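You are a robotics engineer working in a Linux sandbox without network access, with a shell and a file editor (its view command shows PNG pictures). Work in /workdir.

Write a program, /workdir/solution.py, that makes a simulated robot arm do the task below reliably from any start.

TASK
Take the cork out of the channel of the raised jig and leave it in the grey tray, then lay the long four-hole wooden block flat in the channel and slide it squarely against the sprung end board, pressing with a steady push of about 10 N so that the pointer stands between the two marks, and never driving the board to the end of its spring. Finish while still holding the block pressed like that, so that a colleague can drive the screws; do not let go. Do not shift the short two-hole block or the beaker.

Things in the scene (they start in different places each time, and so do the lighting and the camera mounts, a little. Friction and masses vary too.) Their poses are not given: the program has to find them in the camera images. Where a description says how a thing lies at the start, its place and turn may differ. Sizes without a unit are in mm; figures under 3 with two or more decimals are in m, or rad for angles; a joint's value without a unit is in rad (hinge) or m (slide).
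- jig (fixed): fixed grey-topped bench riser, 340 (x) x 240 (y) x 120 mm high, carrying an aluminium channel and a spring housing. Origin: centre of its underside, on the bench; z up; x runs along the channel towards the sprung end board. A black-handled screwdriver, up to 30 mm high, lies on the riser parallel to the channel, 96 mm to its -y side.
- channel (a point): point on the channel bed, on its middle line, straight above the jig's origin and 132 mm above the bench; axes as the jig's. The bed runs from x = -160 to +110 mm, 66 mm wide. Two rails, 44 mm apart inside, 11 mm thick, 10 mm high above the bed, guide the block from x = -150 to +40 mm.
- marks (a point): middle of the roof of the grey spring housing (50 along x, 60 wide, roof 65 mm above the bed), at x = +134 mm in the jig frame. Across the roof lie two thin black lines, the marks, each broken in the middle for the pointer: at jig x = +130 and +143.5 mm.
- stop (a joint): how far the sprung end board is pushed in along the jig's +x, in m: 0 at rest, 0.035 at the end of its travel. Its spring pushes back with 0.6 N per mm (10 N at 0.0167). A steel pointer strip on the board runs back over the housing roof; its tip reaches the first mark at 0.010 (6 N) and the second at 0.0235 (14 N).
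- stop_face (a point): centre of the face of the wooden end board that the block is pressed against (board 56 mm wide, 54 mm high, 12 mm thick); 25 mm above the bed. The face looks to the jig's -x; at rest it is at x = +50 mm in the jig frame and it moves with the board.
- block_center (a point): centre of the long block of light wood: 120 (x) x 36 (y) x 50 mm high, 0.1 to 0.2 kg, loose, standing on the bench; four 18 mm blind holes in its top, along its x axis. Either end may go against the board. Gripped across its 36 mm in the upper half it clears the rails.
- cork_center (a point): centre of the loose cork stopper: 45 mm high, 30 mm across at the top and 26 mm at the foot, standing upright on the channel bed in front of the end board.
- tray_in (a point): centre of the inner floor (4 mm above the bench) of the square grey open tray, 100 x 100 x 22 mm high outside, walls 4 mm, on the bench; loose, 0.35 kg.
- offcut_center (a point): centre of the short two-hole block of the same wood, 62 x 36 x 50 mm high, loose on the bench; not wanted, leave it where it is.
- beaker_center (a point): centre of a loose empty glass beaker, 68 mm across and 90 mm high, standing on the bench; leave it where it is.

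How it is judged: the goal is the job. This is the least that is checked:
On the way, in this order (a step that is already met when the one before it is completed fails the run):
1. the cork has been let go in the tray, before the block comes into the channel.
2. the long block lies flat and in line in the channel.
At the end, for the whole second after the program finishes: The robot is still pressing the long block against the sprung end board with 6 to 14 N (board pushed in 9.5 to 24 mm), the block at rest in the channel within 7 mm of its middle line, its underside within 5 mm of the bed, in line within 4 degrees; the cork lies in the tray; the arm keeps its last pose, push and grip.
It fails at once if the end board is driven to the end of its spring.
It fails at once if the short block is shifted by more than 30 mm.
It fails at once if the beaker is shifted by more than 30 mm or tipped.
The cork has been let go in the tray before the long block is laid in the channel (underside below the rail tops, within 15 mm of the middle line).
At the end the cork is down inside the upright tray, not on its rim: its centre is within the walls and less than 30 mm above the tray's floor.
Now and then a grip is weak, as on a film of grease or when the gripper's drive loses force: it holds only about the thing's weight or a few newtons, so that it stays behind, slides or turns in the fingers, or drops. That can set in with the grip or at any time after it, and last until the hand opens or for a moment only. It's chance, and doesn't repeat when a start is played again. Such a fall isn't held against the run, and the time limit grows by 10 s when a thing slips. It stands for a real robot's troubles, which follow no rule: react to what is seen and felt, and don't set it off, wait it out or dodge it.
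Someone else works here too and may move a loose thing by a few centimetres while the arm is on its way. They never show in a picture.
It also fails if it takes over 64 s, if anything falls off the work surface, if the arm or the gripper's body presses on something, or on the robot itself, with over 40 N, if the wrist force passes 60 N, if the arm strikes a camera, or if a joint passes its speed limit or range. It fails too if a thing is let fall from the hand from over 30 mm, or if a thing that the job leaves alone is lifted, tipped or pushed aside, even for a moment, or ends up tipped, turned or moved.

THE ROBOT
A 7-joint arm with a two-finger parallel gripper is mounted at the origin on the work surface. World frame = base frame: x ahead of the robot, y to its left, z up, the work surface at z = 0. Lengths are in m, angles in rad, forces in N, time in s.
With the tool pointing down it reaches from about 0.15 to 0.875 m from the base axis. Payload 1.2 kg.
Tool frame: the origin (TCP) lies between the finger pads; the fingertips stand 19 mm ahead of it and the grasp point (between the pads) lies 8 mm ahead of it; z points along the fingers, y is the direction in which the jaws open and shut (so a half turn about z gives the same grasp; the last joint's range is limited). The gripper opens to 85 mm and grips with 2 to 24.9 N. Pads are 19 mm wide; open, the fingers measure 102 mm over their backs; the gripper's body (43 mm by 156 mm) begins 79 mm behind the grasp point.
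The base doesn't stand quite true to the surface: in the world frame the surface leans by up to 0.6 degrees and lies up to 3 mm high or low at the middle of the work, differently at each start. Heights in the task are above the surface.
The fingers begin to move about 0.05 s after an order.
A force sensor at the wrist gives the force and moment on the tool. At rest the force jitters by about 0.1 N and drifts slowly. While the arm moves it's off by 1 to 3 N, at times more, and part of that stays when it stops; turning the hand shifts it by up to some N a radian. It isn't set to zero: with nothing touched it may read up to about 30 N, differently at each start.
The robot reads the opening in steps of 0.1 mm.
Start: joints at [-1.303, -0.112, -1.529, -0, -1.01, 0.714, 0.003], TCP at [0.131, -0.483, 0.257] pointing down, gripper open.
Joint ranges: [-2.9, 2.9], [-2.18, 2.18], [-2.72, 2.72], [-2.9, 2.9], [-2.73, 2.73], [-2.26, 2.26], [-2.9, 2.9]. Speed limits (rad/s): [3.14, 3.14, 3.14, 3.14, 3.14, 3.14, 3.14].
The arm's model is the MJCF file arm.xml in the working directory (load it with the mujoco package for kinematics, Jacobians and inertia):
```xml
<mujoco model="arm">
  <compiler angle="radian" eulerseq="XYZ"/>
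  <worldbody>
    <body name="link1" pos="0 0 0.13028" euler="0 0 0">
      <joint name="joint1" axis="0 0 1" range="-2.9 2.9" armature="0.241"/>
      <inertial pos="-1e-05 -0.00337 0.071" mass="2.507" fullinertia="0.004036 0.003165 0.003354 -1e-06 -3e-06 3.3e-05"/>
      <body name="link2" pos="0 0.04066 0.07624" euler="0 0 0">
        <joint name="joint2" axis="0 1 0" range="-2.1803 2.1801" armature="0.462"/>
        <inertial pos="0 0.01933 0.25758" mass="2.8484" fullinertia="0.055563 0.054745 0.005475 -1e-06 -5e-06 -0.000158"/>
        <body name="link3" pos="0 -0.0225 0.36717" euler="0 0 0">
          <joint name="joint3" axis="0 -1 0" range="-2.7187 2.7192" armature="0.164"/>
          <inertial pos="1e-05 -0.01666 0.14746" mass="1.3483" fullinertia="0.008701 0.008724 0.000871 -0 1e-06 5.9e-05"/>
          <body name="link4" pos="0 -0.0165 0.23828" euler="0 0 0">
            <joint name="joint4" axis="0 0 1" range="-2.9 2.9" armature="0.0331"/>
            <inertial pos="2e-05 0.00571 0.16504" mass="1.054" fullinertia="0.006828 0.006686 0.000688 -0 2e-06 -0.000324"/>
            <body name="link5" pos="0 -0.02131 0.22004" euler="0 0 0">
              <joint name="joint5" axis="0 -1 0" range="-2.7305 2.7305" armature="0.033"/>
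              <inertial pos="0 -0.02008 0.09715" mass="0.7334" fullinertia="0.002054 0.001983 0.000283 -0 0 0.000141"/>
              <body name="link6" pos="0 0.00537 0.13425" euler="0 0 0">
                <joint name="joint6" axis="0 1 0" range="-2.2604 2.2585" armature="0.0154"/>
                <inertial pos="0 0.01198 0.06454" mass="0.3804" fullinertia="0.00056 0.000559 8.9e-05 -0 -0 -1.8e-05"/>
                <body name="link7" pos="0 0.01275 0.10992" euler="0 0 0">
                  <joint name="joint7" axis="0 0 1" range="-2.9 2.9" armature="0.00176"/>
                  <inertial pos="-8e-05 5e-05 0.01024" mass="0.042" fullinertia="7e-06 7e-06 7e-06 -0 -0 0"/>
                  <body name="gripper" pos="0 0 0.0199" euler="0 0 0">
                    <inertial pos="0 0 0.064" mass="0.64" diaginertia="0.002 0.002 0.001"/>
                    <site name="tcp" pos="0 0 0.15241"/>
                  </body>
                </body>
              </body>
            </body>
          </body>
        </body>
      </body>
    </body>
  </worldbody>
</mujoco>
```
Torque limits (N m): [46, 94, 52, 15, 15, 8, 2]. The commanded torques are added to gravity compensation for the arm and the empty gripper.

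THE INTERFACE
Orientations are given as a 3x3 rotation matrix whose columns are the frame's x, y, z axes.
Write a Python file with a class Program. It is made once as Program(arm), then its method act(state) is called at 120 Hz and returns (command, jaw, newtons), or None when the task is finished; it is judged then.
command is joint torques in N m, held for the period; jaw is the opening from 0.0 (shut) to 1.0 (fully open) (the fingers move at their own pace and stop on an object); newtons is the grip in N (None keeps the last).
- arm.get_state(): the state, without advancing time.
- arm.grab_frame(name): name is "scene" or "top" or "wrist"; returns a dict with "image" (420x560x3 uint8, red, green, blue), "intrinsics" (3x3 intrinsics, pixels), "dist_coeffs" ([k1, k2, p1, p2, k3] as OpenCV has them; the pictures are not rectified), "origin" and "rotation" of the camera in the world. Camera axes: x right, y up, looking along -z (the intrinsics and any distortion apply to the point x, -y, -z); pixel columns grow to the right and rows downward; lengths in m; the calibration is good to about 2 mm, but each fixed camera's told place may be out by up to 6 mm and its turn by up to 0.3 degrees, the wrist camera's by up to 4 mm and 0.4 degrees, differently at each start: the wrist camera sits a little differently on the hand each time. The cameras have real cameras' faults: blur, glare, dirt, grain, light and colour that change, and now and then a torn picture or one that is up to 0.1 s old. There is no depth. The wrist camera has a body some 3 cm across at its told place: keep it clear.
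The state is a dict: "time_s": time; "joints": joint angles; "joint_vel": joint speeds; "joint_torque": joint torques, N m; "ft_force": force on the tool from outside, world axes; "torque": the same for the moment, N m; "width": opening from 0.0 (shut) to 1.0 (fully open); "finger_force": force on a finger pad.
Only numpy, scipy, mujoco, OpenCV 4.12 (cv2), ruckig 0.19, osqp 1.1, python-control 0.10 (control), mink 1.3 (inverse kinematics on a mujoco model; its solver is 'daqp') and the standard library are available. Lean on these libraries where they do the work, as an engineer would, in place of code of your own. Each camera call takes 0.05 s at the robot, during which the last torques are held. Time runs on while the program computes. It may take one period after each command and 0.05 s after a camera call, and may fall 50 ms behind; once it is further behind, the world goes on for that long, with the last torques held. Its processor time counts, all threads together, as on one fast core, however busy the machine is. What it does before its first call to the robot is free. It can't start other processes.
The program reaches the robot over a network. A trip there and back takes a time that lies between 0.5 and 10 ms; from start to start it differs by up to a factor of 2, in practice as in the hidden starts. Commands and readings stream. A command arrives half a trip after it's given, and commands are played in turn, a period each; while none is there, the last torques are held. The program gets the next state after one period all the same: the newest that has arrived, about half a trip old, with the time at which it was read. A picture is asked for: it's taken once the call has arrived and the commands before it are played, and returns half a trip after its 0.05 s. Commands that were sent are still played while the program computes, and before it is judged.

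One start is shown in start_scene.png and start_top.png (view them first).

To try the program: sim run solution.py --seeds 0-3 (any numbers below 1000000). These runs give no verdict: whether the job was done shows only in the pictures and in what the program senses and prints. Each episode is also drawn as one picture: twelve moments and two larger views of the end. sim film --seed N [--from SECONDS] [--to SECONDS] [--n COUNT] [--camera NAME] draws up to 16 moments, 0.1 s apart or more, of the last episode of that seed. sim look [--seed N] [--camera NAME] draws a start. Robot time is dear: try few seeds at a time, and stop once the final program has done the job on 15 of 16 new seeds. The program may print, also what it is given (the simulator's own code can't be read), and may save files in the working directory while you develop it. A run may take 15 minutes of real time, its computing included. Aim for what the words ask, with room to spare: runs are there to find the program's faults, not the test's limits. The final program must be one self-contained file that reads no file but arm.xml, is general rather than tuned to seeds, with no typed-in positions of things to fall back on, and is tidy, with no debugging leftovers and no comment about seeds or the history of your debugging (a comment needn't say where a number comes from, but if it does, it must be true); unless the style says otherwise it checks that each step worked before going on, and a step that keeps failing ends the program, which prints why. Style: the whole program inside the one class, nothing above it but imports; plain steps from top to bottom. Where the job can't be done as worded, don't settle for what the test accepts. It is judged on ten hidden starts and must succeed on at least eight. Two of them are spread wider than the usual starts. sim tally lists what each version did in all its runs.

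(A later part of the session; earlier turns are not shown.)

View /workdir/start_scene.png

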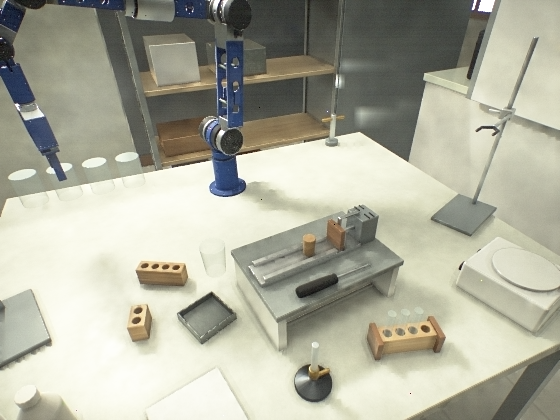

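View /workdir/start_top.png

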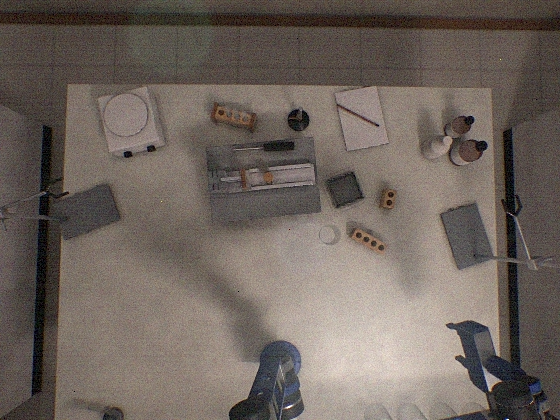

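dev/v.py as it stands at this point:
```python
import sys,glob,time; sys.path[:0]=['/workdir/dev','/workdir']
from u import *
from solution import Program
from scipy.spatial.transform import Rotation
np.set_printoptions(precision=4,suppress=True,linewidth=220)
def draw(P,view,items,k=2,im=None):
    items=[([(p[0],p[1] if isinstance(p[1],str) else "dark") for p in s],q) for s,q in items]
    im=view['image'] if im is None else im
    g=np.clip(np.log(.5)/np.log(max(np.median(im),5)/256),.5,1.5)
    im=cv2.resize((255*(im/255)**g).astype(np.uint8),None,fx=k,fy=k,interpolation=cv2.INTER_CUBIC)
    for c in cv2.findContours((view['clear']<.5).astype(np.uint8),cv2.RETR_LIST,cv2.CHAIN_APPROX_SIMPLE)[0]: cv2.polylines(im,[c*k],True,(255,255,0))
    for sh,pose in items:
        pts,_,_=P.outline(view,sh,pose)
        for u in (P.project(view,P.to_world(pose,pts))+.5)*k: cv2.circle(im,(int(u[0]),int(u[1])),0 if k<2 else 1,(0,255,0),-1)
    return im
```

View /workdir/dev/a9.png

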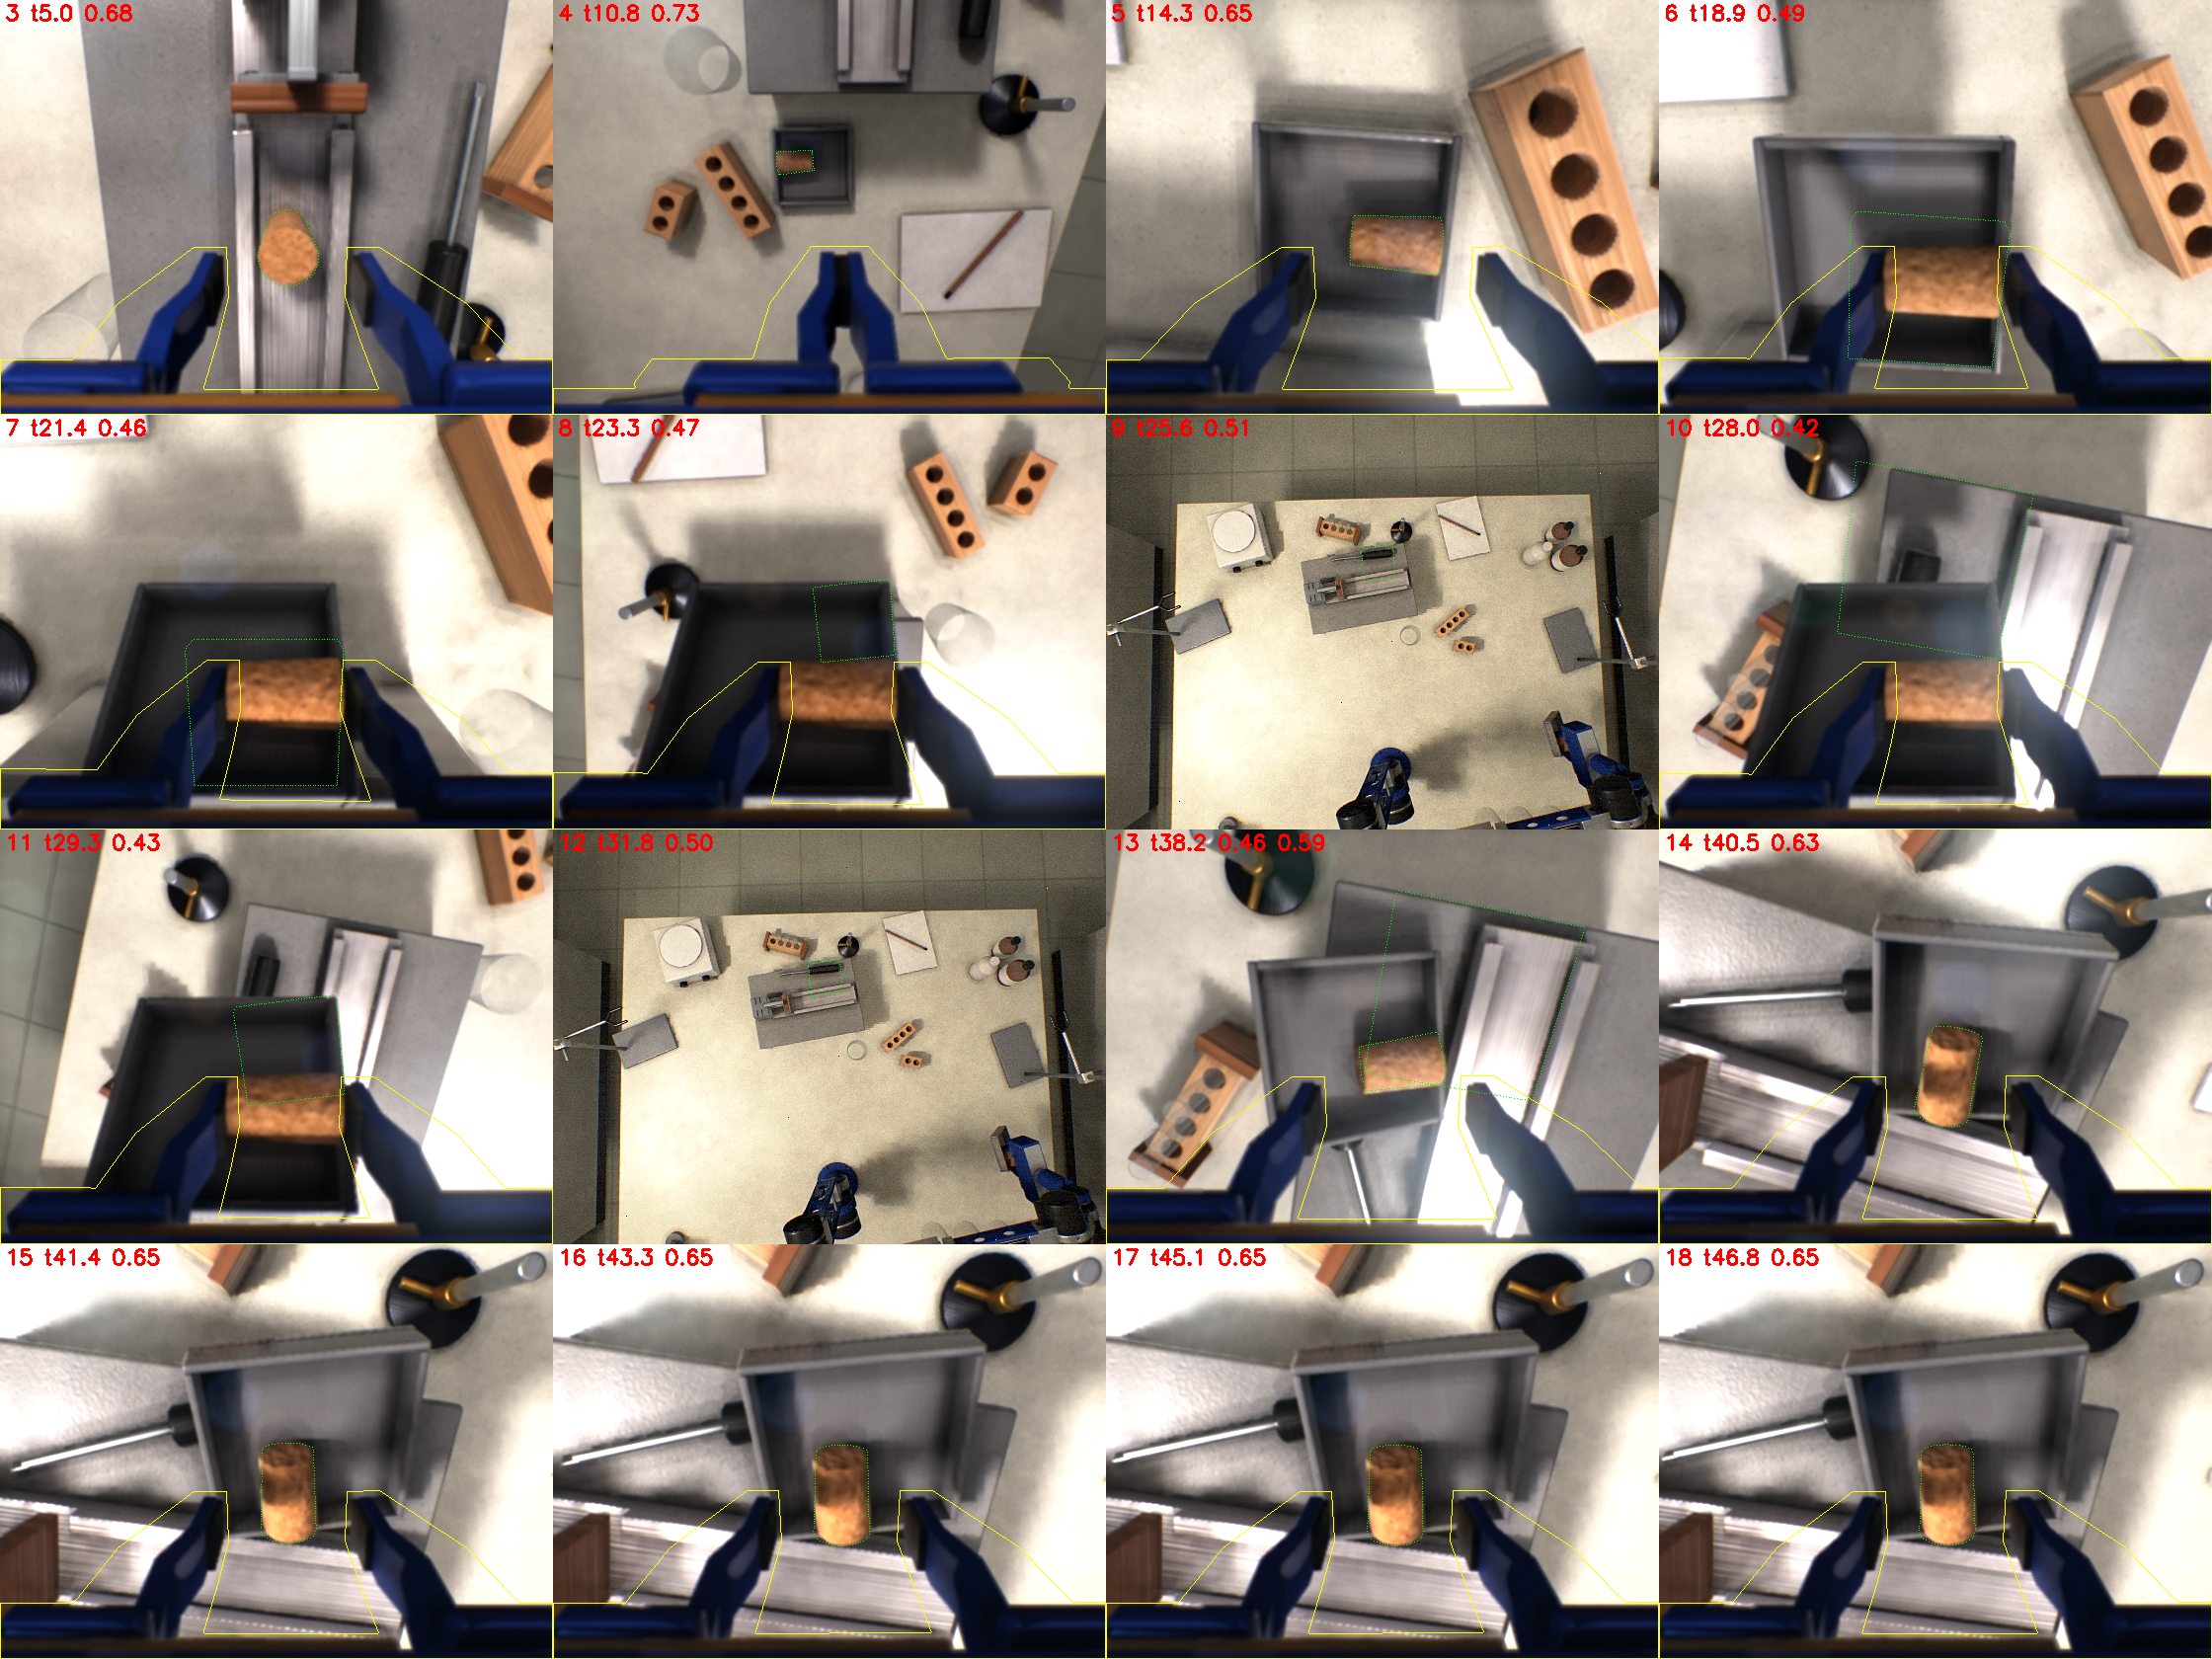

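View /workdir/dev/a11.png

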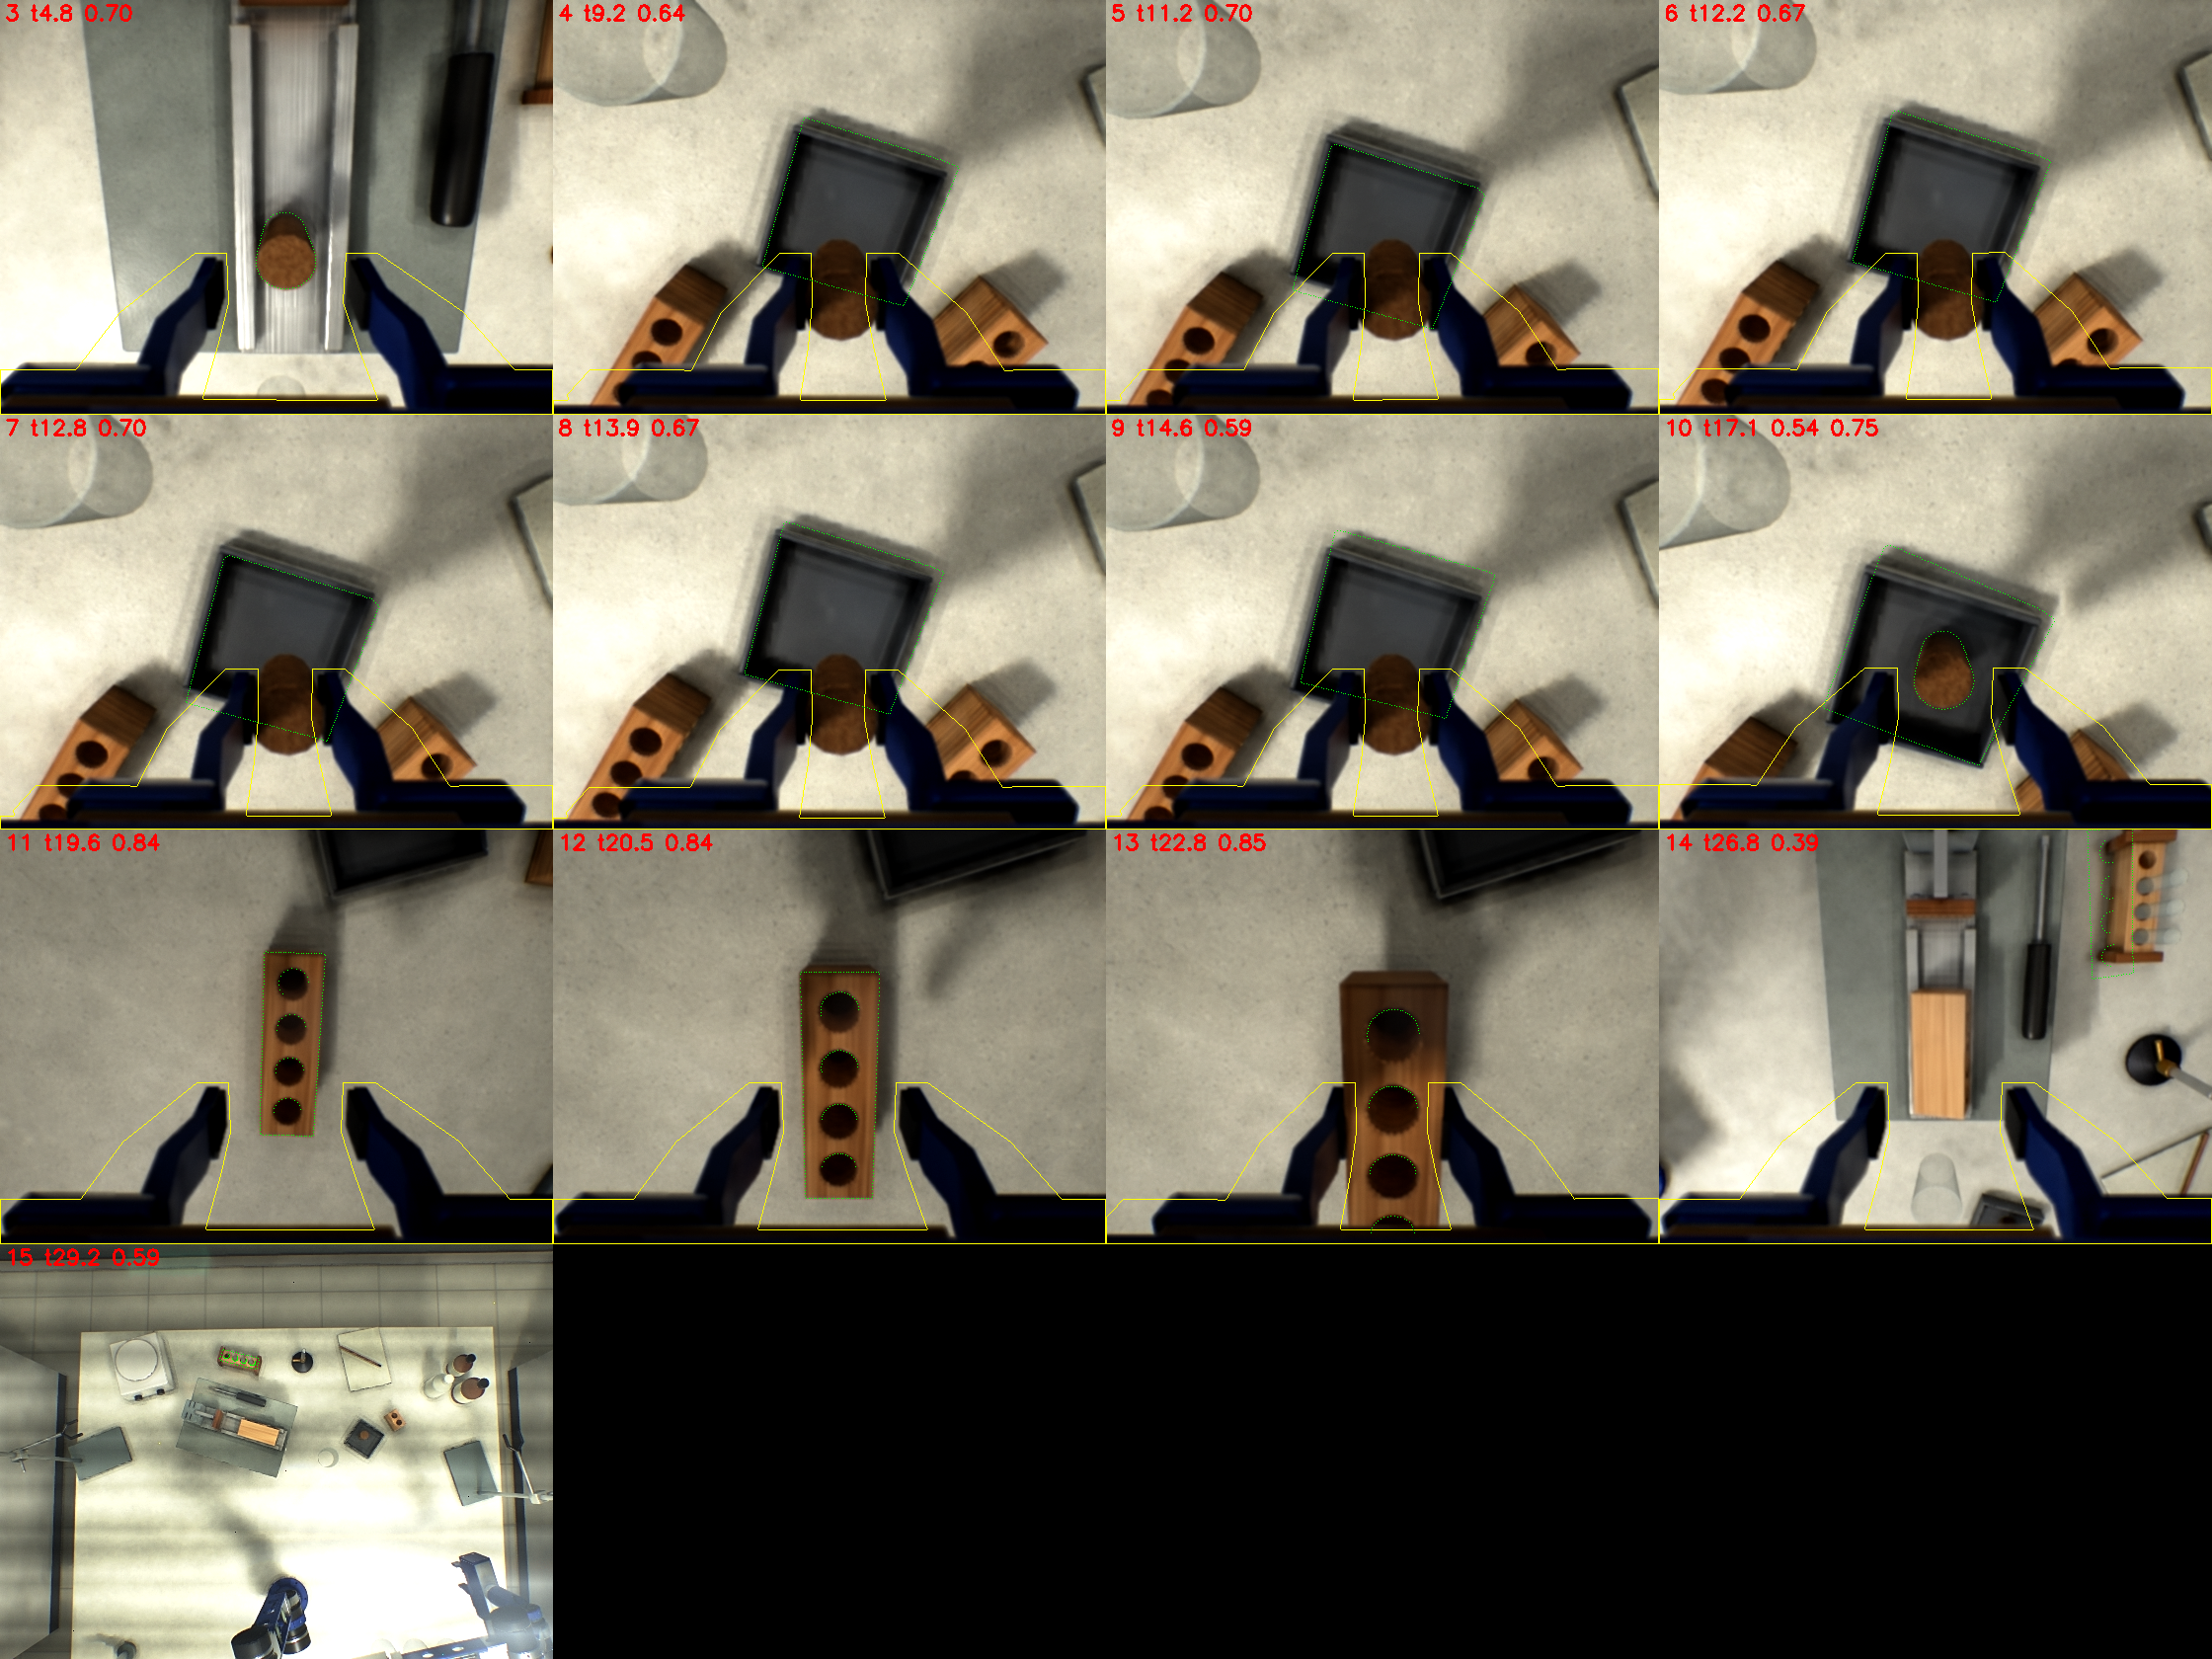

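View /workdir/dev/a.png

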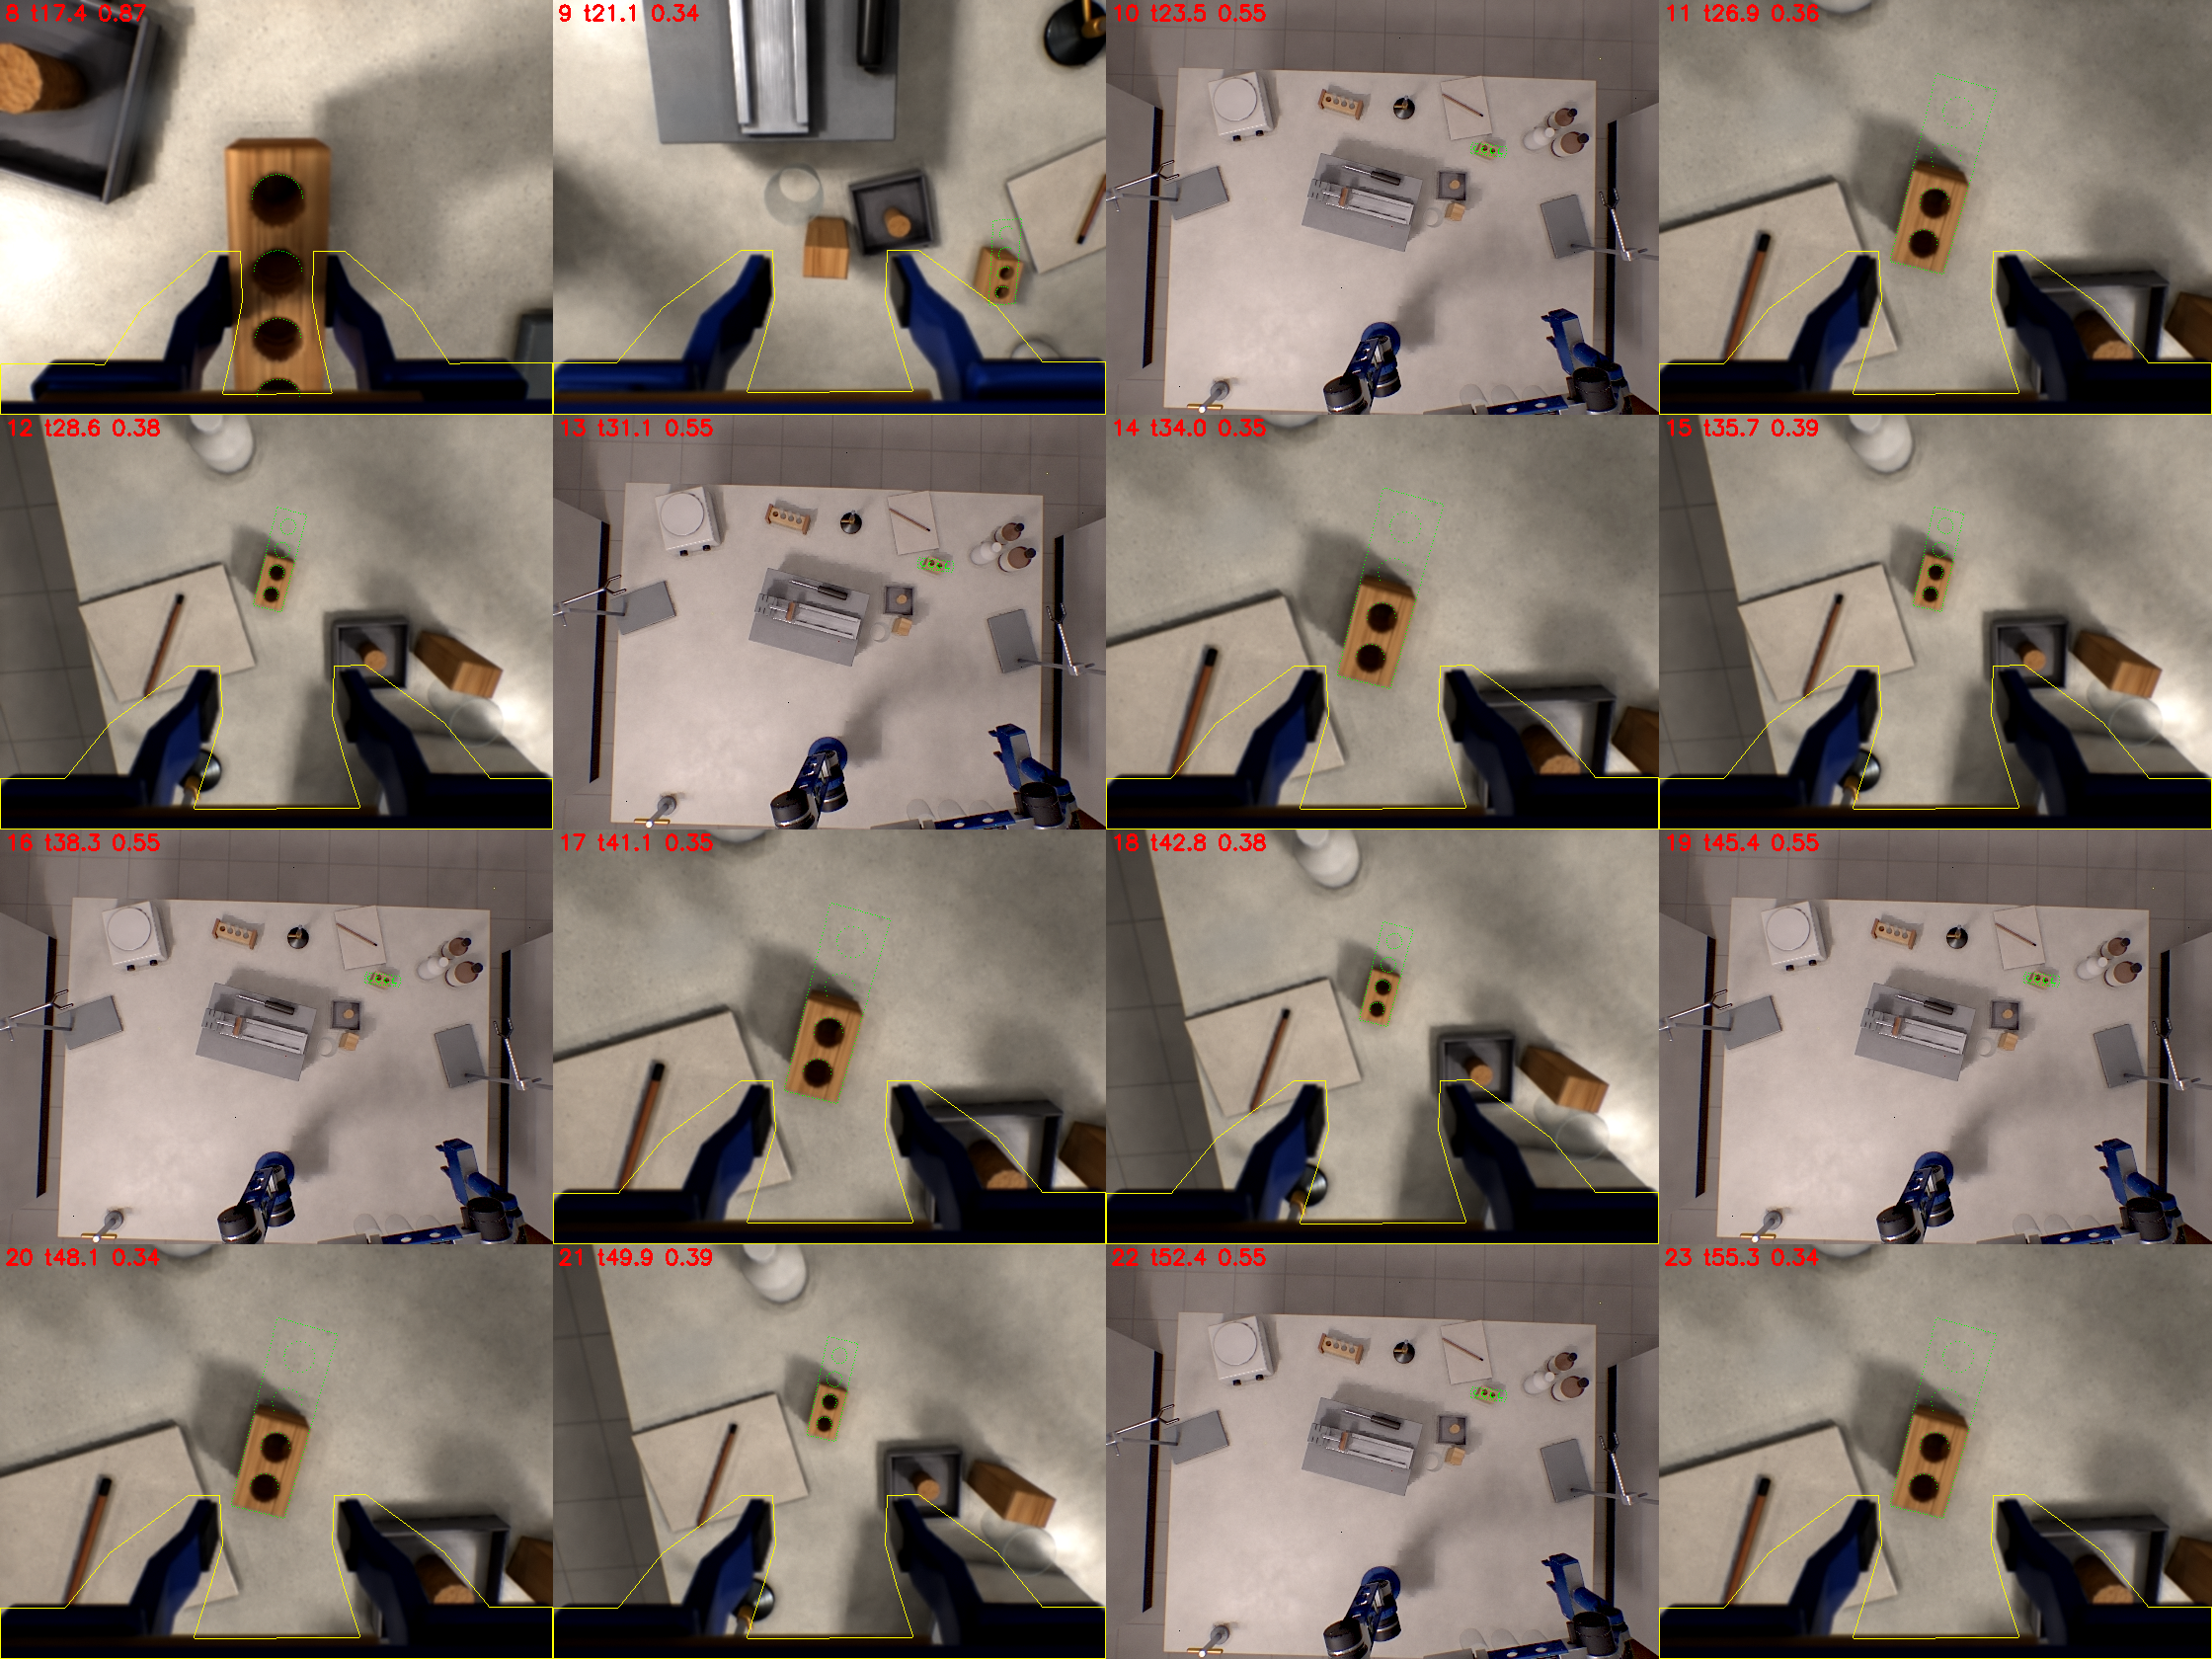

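```bash
cd /workdir; cat > dev/t7.py <<'E'
from v import *
P=Program(None);ims=[]
P.shapes['t2']=P.shapes['tray']+[(P.box(-.046,.046,.046,.022,.022),'dark')]
for f in sorted(glob.glob('data/r_*')):
  L,V,msg=pickle.load(open(f,'rb'));n=0
  for i,d in enumerate(V):
    if not d['fits'] or i==0 or len(d['fits'][0][0])!=1 or abs(d['fits'][0][0][0][0][0][0]+.05)>1e-6 or d['args'][0] is None: continue
    P.state={'width':d['width']};P.camera_shift=d['shift'];v=P.make_view([d['frame']]*3,*d['args']);o=[]
    g=np.r_[v['hand'][:2],d['fits'][0][1][2],0,0,0]
    for sh in('tray','t2'):
        F=[P.refine(v,sh,p,[.005,.005,.002,.1,0,0]) for p in P.search(v,sh,g,.07,P.turns(0,90,5),.002,3)]
        q,c=max(F,key=lambda a:a[1]);o+=[(q[:3]*1000).round(),np.round([c for _,c in F],2)]
    print(f[5:],i,*o); n+=1
    if n<3: ims.append(draw(P,v,[(P.shapes['t2'],q)],1)[50:400,130:450])
sheet(ims,7,'dev/a.png')
E
python dev/t7.py
```

View /workdir/dev/a.png

```text
r_0.pkl 4 [691. -89.  -1.] [0.6  0.3  0.42] [696. -85.  -2.] [0.43 0.23 0.37]
r_0.pkl 5 [691. -87.   1.] [0.62 0.34 0.37] [695. -86.   1.] [0.48 0.25 0.2 ]
r_1.pkl 5 [ 508. -160.    0.] [0.79 0.57 0.45] [ 504. -153.   -1.] [0.69 0.33 0.25]
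r_1.pkl 6 [ 508. -158.   -0.] [0.76 0.5  0.36] [ 504. -153.   -2.] [0.68 0.35 0.29]
r_10.pkl 4 [ 554. -238.   -1.] [0.69 0.44 0.26] [ 555. -231.    1.] [0.46 0.23 0.23]
r_10.pkl 5 [ 555. -238.    0.] [0.62 0.4  0.36] [ 555. -232.   -1.] [0.52 0.3  0.27]
r_11.pkl 4 [ 550. -268.   -3.] [0.67 0.43 0.33] [ 540. -275.   -3.] [0.5  0.53 0.33]
r_11.pkl 5 [ 543. -278.   -3.] [0.61 0.7  0.39] [ 540. -275.   -3.] [0.52 0.52 0.3 ]
r_11.pkl 6 [ 550. -268.   -3.] [0.67 0.36 0.5 ] [ 540. -275.   -4.] [0.49 0.52 0.33]
r_11.pkl 7 [ 550. -269.   -3.] [0.66 0.39 0.45] [ 551. -262.   -3.] [0.52 0.51 0.31]
r_11.pkl 8 [ 550. -268.   -3.] [0.67 0.34 0.49] [ 544. -271.   -6.] [0.54 0.4  0.33]
r_11.pkl 9 [ 543. -278.   -3.] [0.61 0.7  0.38] [ 540. -276.   -4.] [0.51 0.52 0.31]
r_11.pkl 10 [ 548. -266.   -4.] [0.56 0.39 0.41] [ 548. -263.   -4.] [0.54 0.5  0.35]
r_2.pkl 4 [ 602. -154.   -3.] [0.72 0.49 0.31] [ 602. -154.   -3.] [0.54 0.37 0.56]
r_2.pkl 5 [ 602. -153.   -3.] [0.72 0.46 0.27] [ 604. -148.   -3.] [0.61 0.46 0.31]
r_2.pkl 6 [ 602. -154.   -4.] [0.76 0.46 0.38] [ 604. -148.   -4.] [0.63 0.33 0.25]
r_3.pkl 4 [ 600. -249.   -5.] [0.64 0.33 0.34] [ 604. -246.   -5.] [0.62 0.39 0.29]
r_3.pkl 5 [ 600. -251.   -7.] [0.76 0.41 0.45] [ 604. -246.   -5.] [0.56 0.36 0.31]
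r_4.pkl 4 [ 615. -237.   -3.] [0.6  0.51 0.31] [ 616. -229.   -5.] [0.67 0.45 0.45]
r_5.pkl 4 [ 572. -235.   -1.] [0.79 0.52 0.34] [ 570. -228.   -2.] [0.67 0.36 0.34]
r_5.pkl 5 [ 572. -235.   -3.] [0.76 0.37 0.33] [ 570. -228.   -4.] [0.74 0.41 0.29]
r_6.pkl 4 [673. -63.  -0.] [0.63 0.44 0.34] [681. -49.  -2.] [0.41 0.28 0.23]
r_7.pkl 4 [ 505. -149.   -2.] [0.63 0.44 0.36] [ 503. -144.   -1.] [0.53 0.34 0.34]
r_7.pkl 5 [ 506. -148.   -3.] [0.63 0.39 0.38] [ 503. -144.   -2.] [0.52 0.41 0.32]
r_8.pkl 6 [ 612. -199.   -1.] [0.51 0.39 0.26] [ 608. -202.   -1.] [0.58 0.36 0.22]
r_8.pkl 7 [ 607. -202.   -2.] [0.62 0.3  0.26] [ 609. -200.   -1.] [0.53 0.29 0.31]
r_8.pkl 8 [ 607. -203.   -2.] [0.66 0.24 0.4 ] [ 609. -200.   -2.] [0.6  0.44 0.26]
r_9.pkl 6 [ 613. -159.   -0.] [0.51 0.48 0.49] [ 620. -165.   -0.] [0.44 0.41 0.39]
r_9.pkl 7 [616. -63.  -0.] [0.31 0.22 0.46] [665. -96.  -0.] [0.21 0.29 0.21]
r_9.pkl 8 [571. -58.  -0.] [0.46 0.44 0.31] [569. -58.  -0.] [0.44 0.39 0.28]
r_9.pkl 10 [704. -15. 123.] [0.35 0.42 0.31] [729.  61. 123.] [0.32 0.3  0.28]
r_9.pkl 11 [660.  63. 122.] [0.43 0.36 0.39] [657.  62. 122.] [0.39 0.33 0.31]
r_9.pkl 13 [611. -30. 122.] [0.44 0.35 0.44] [651. -27. 122.] [0.35 0.32 0.35]
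```

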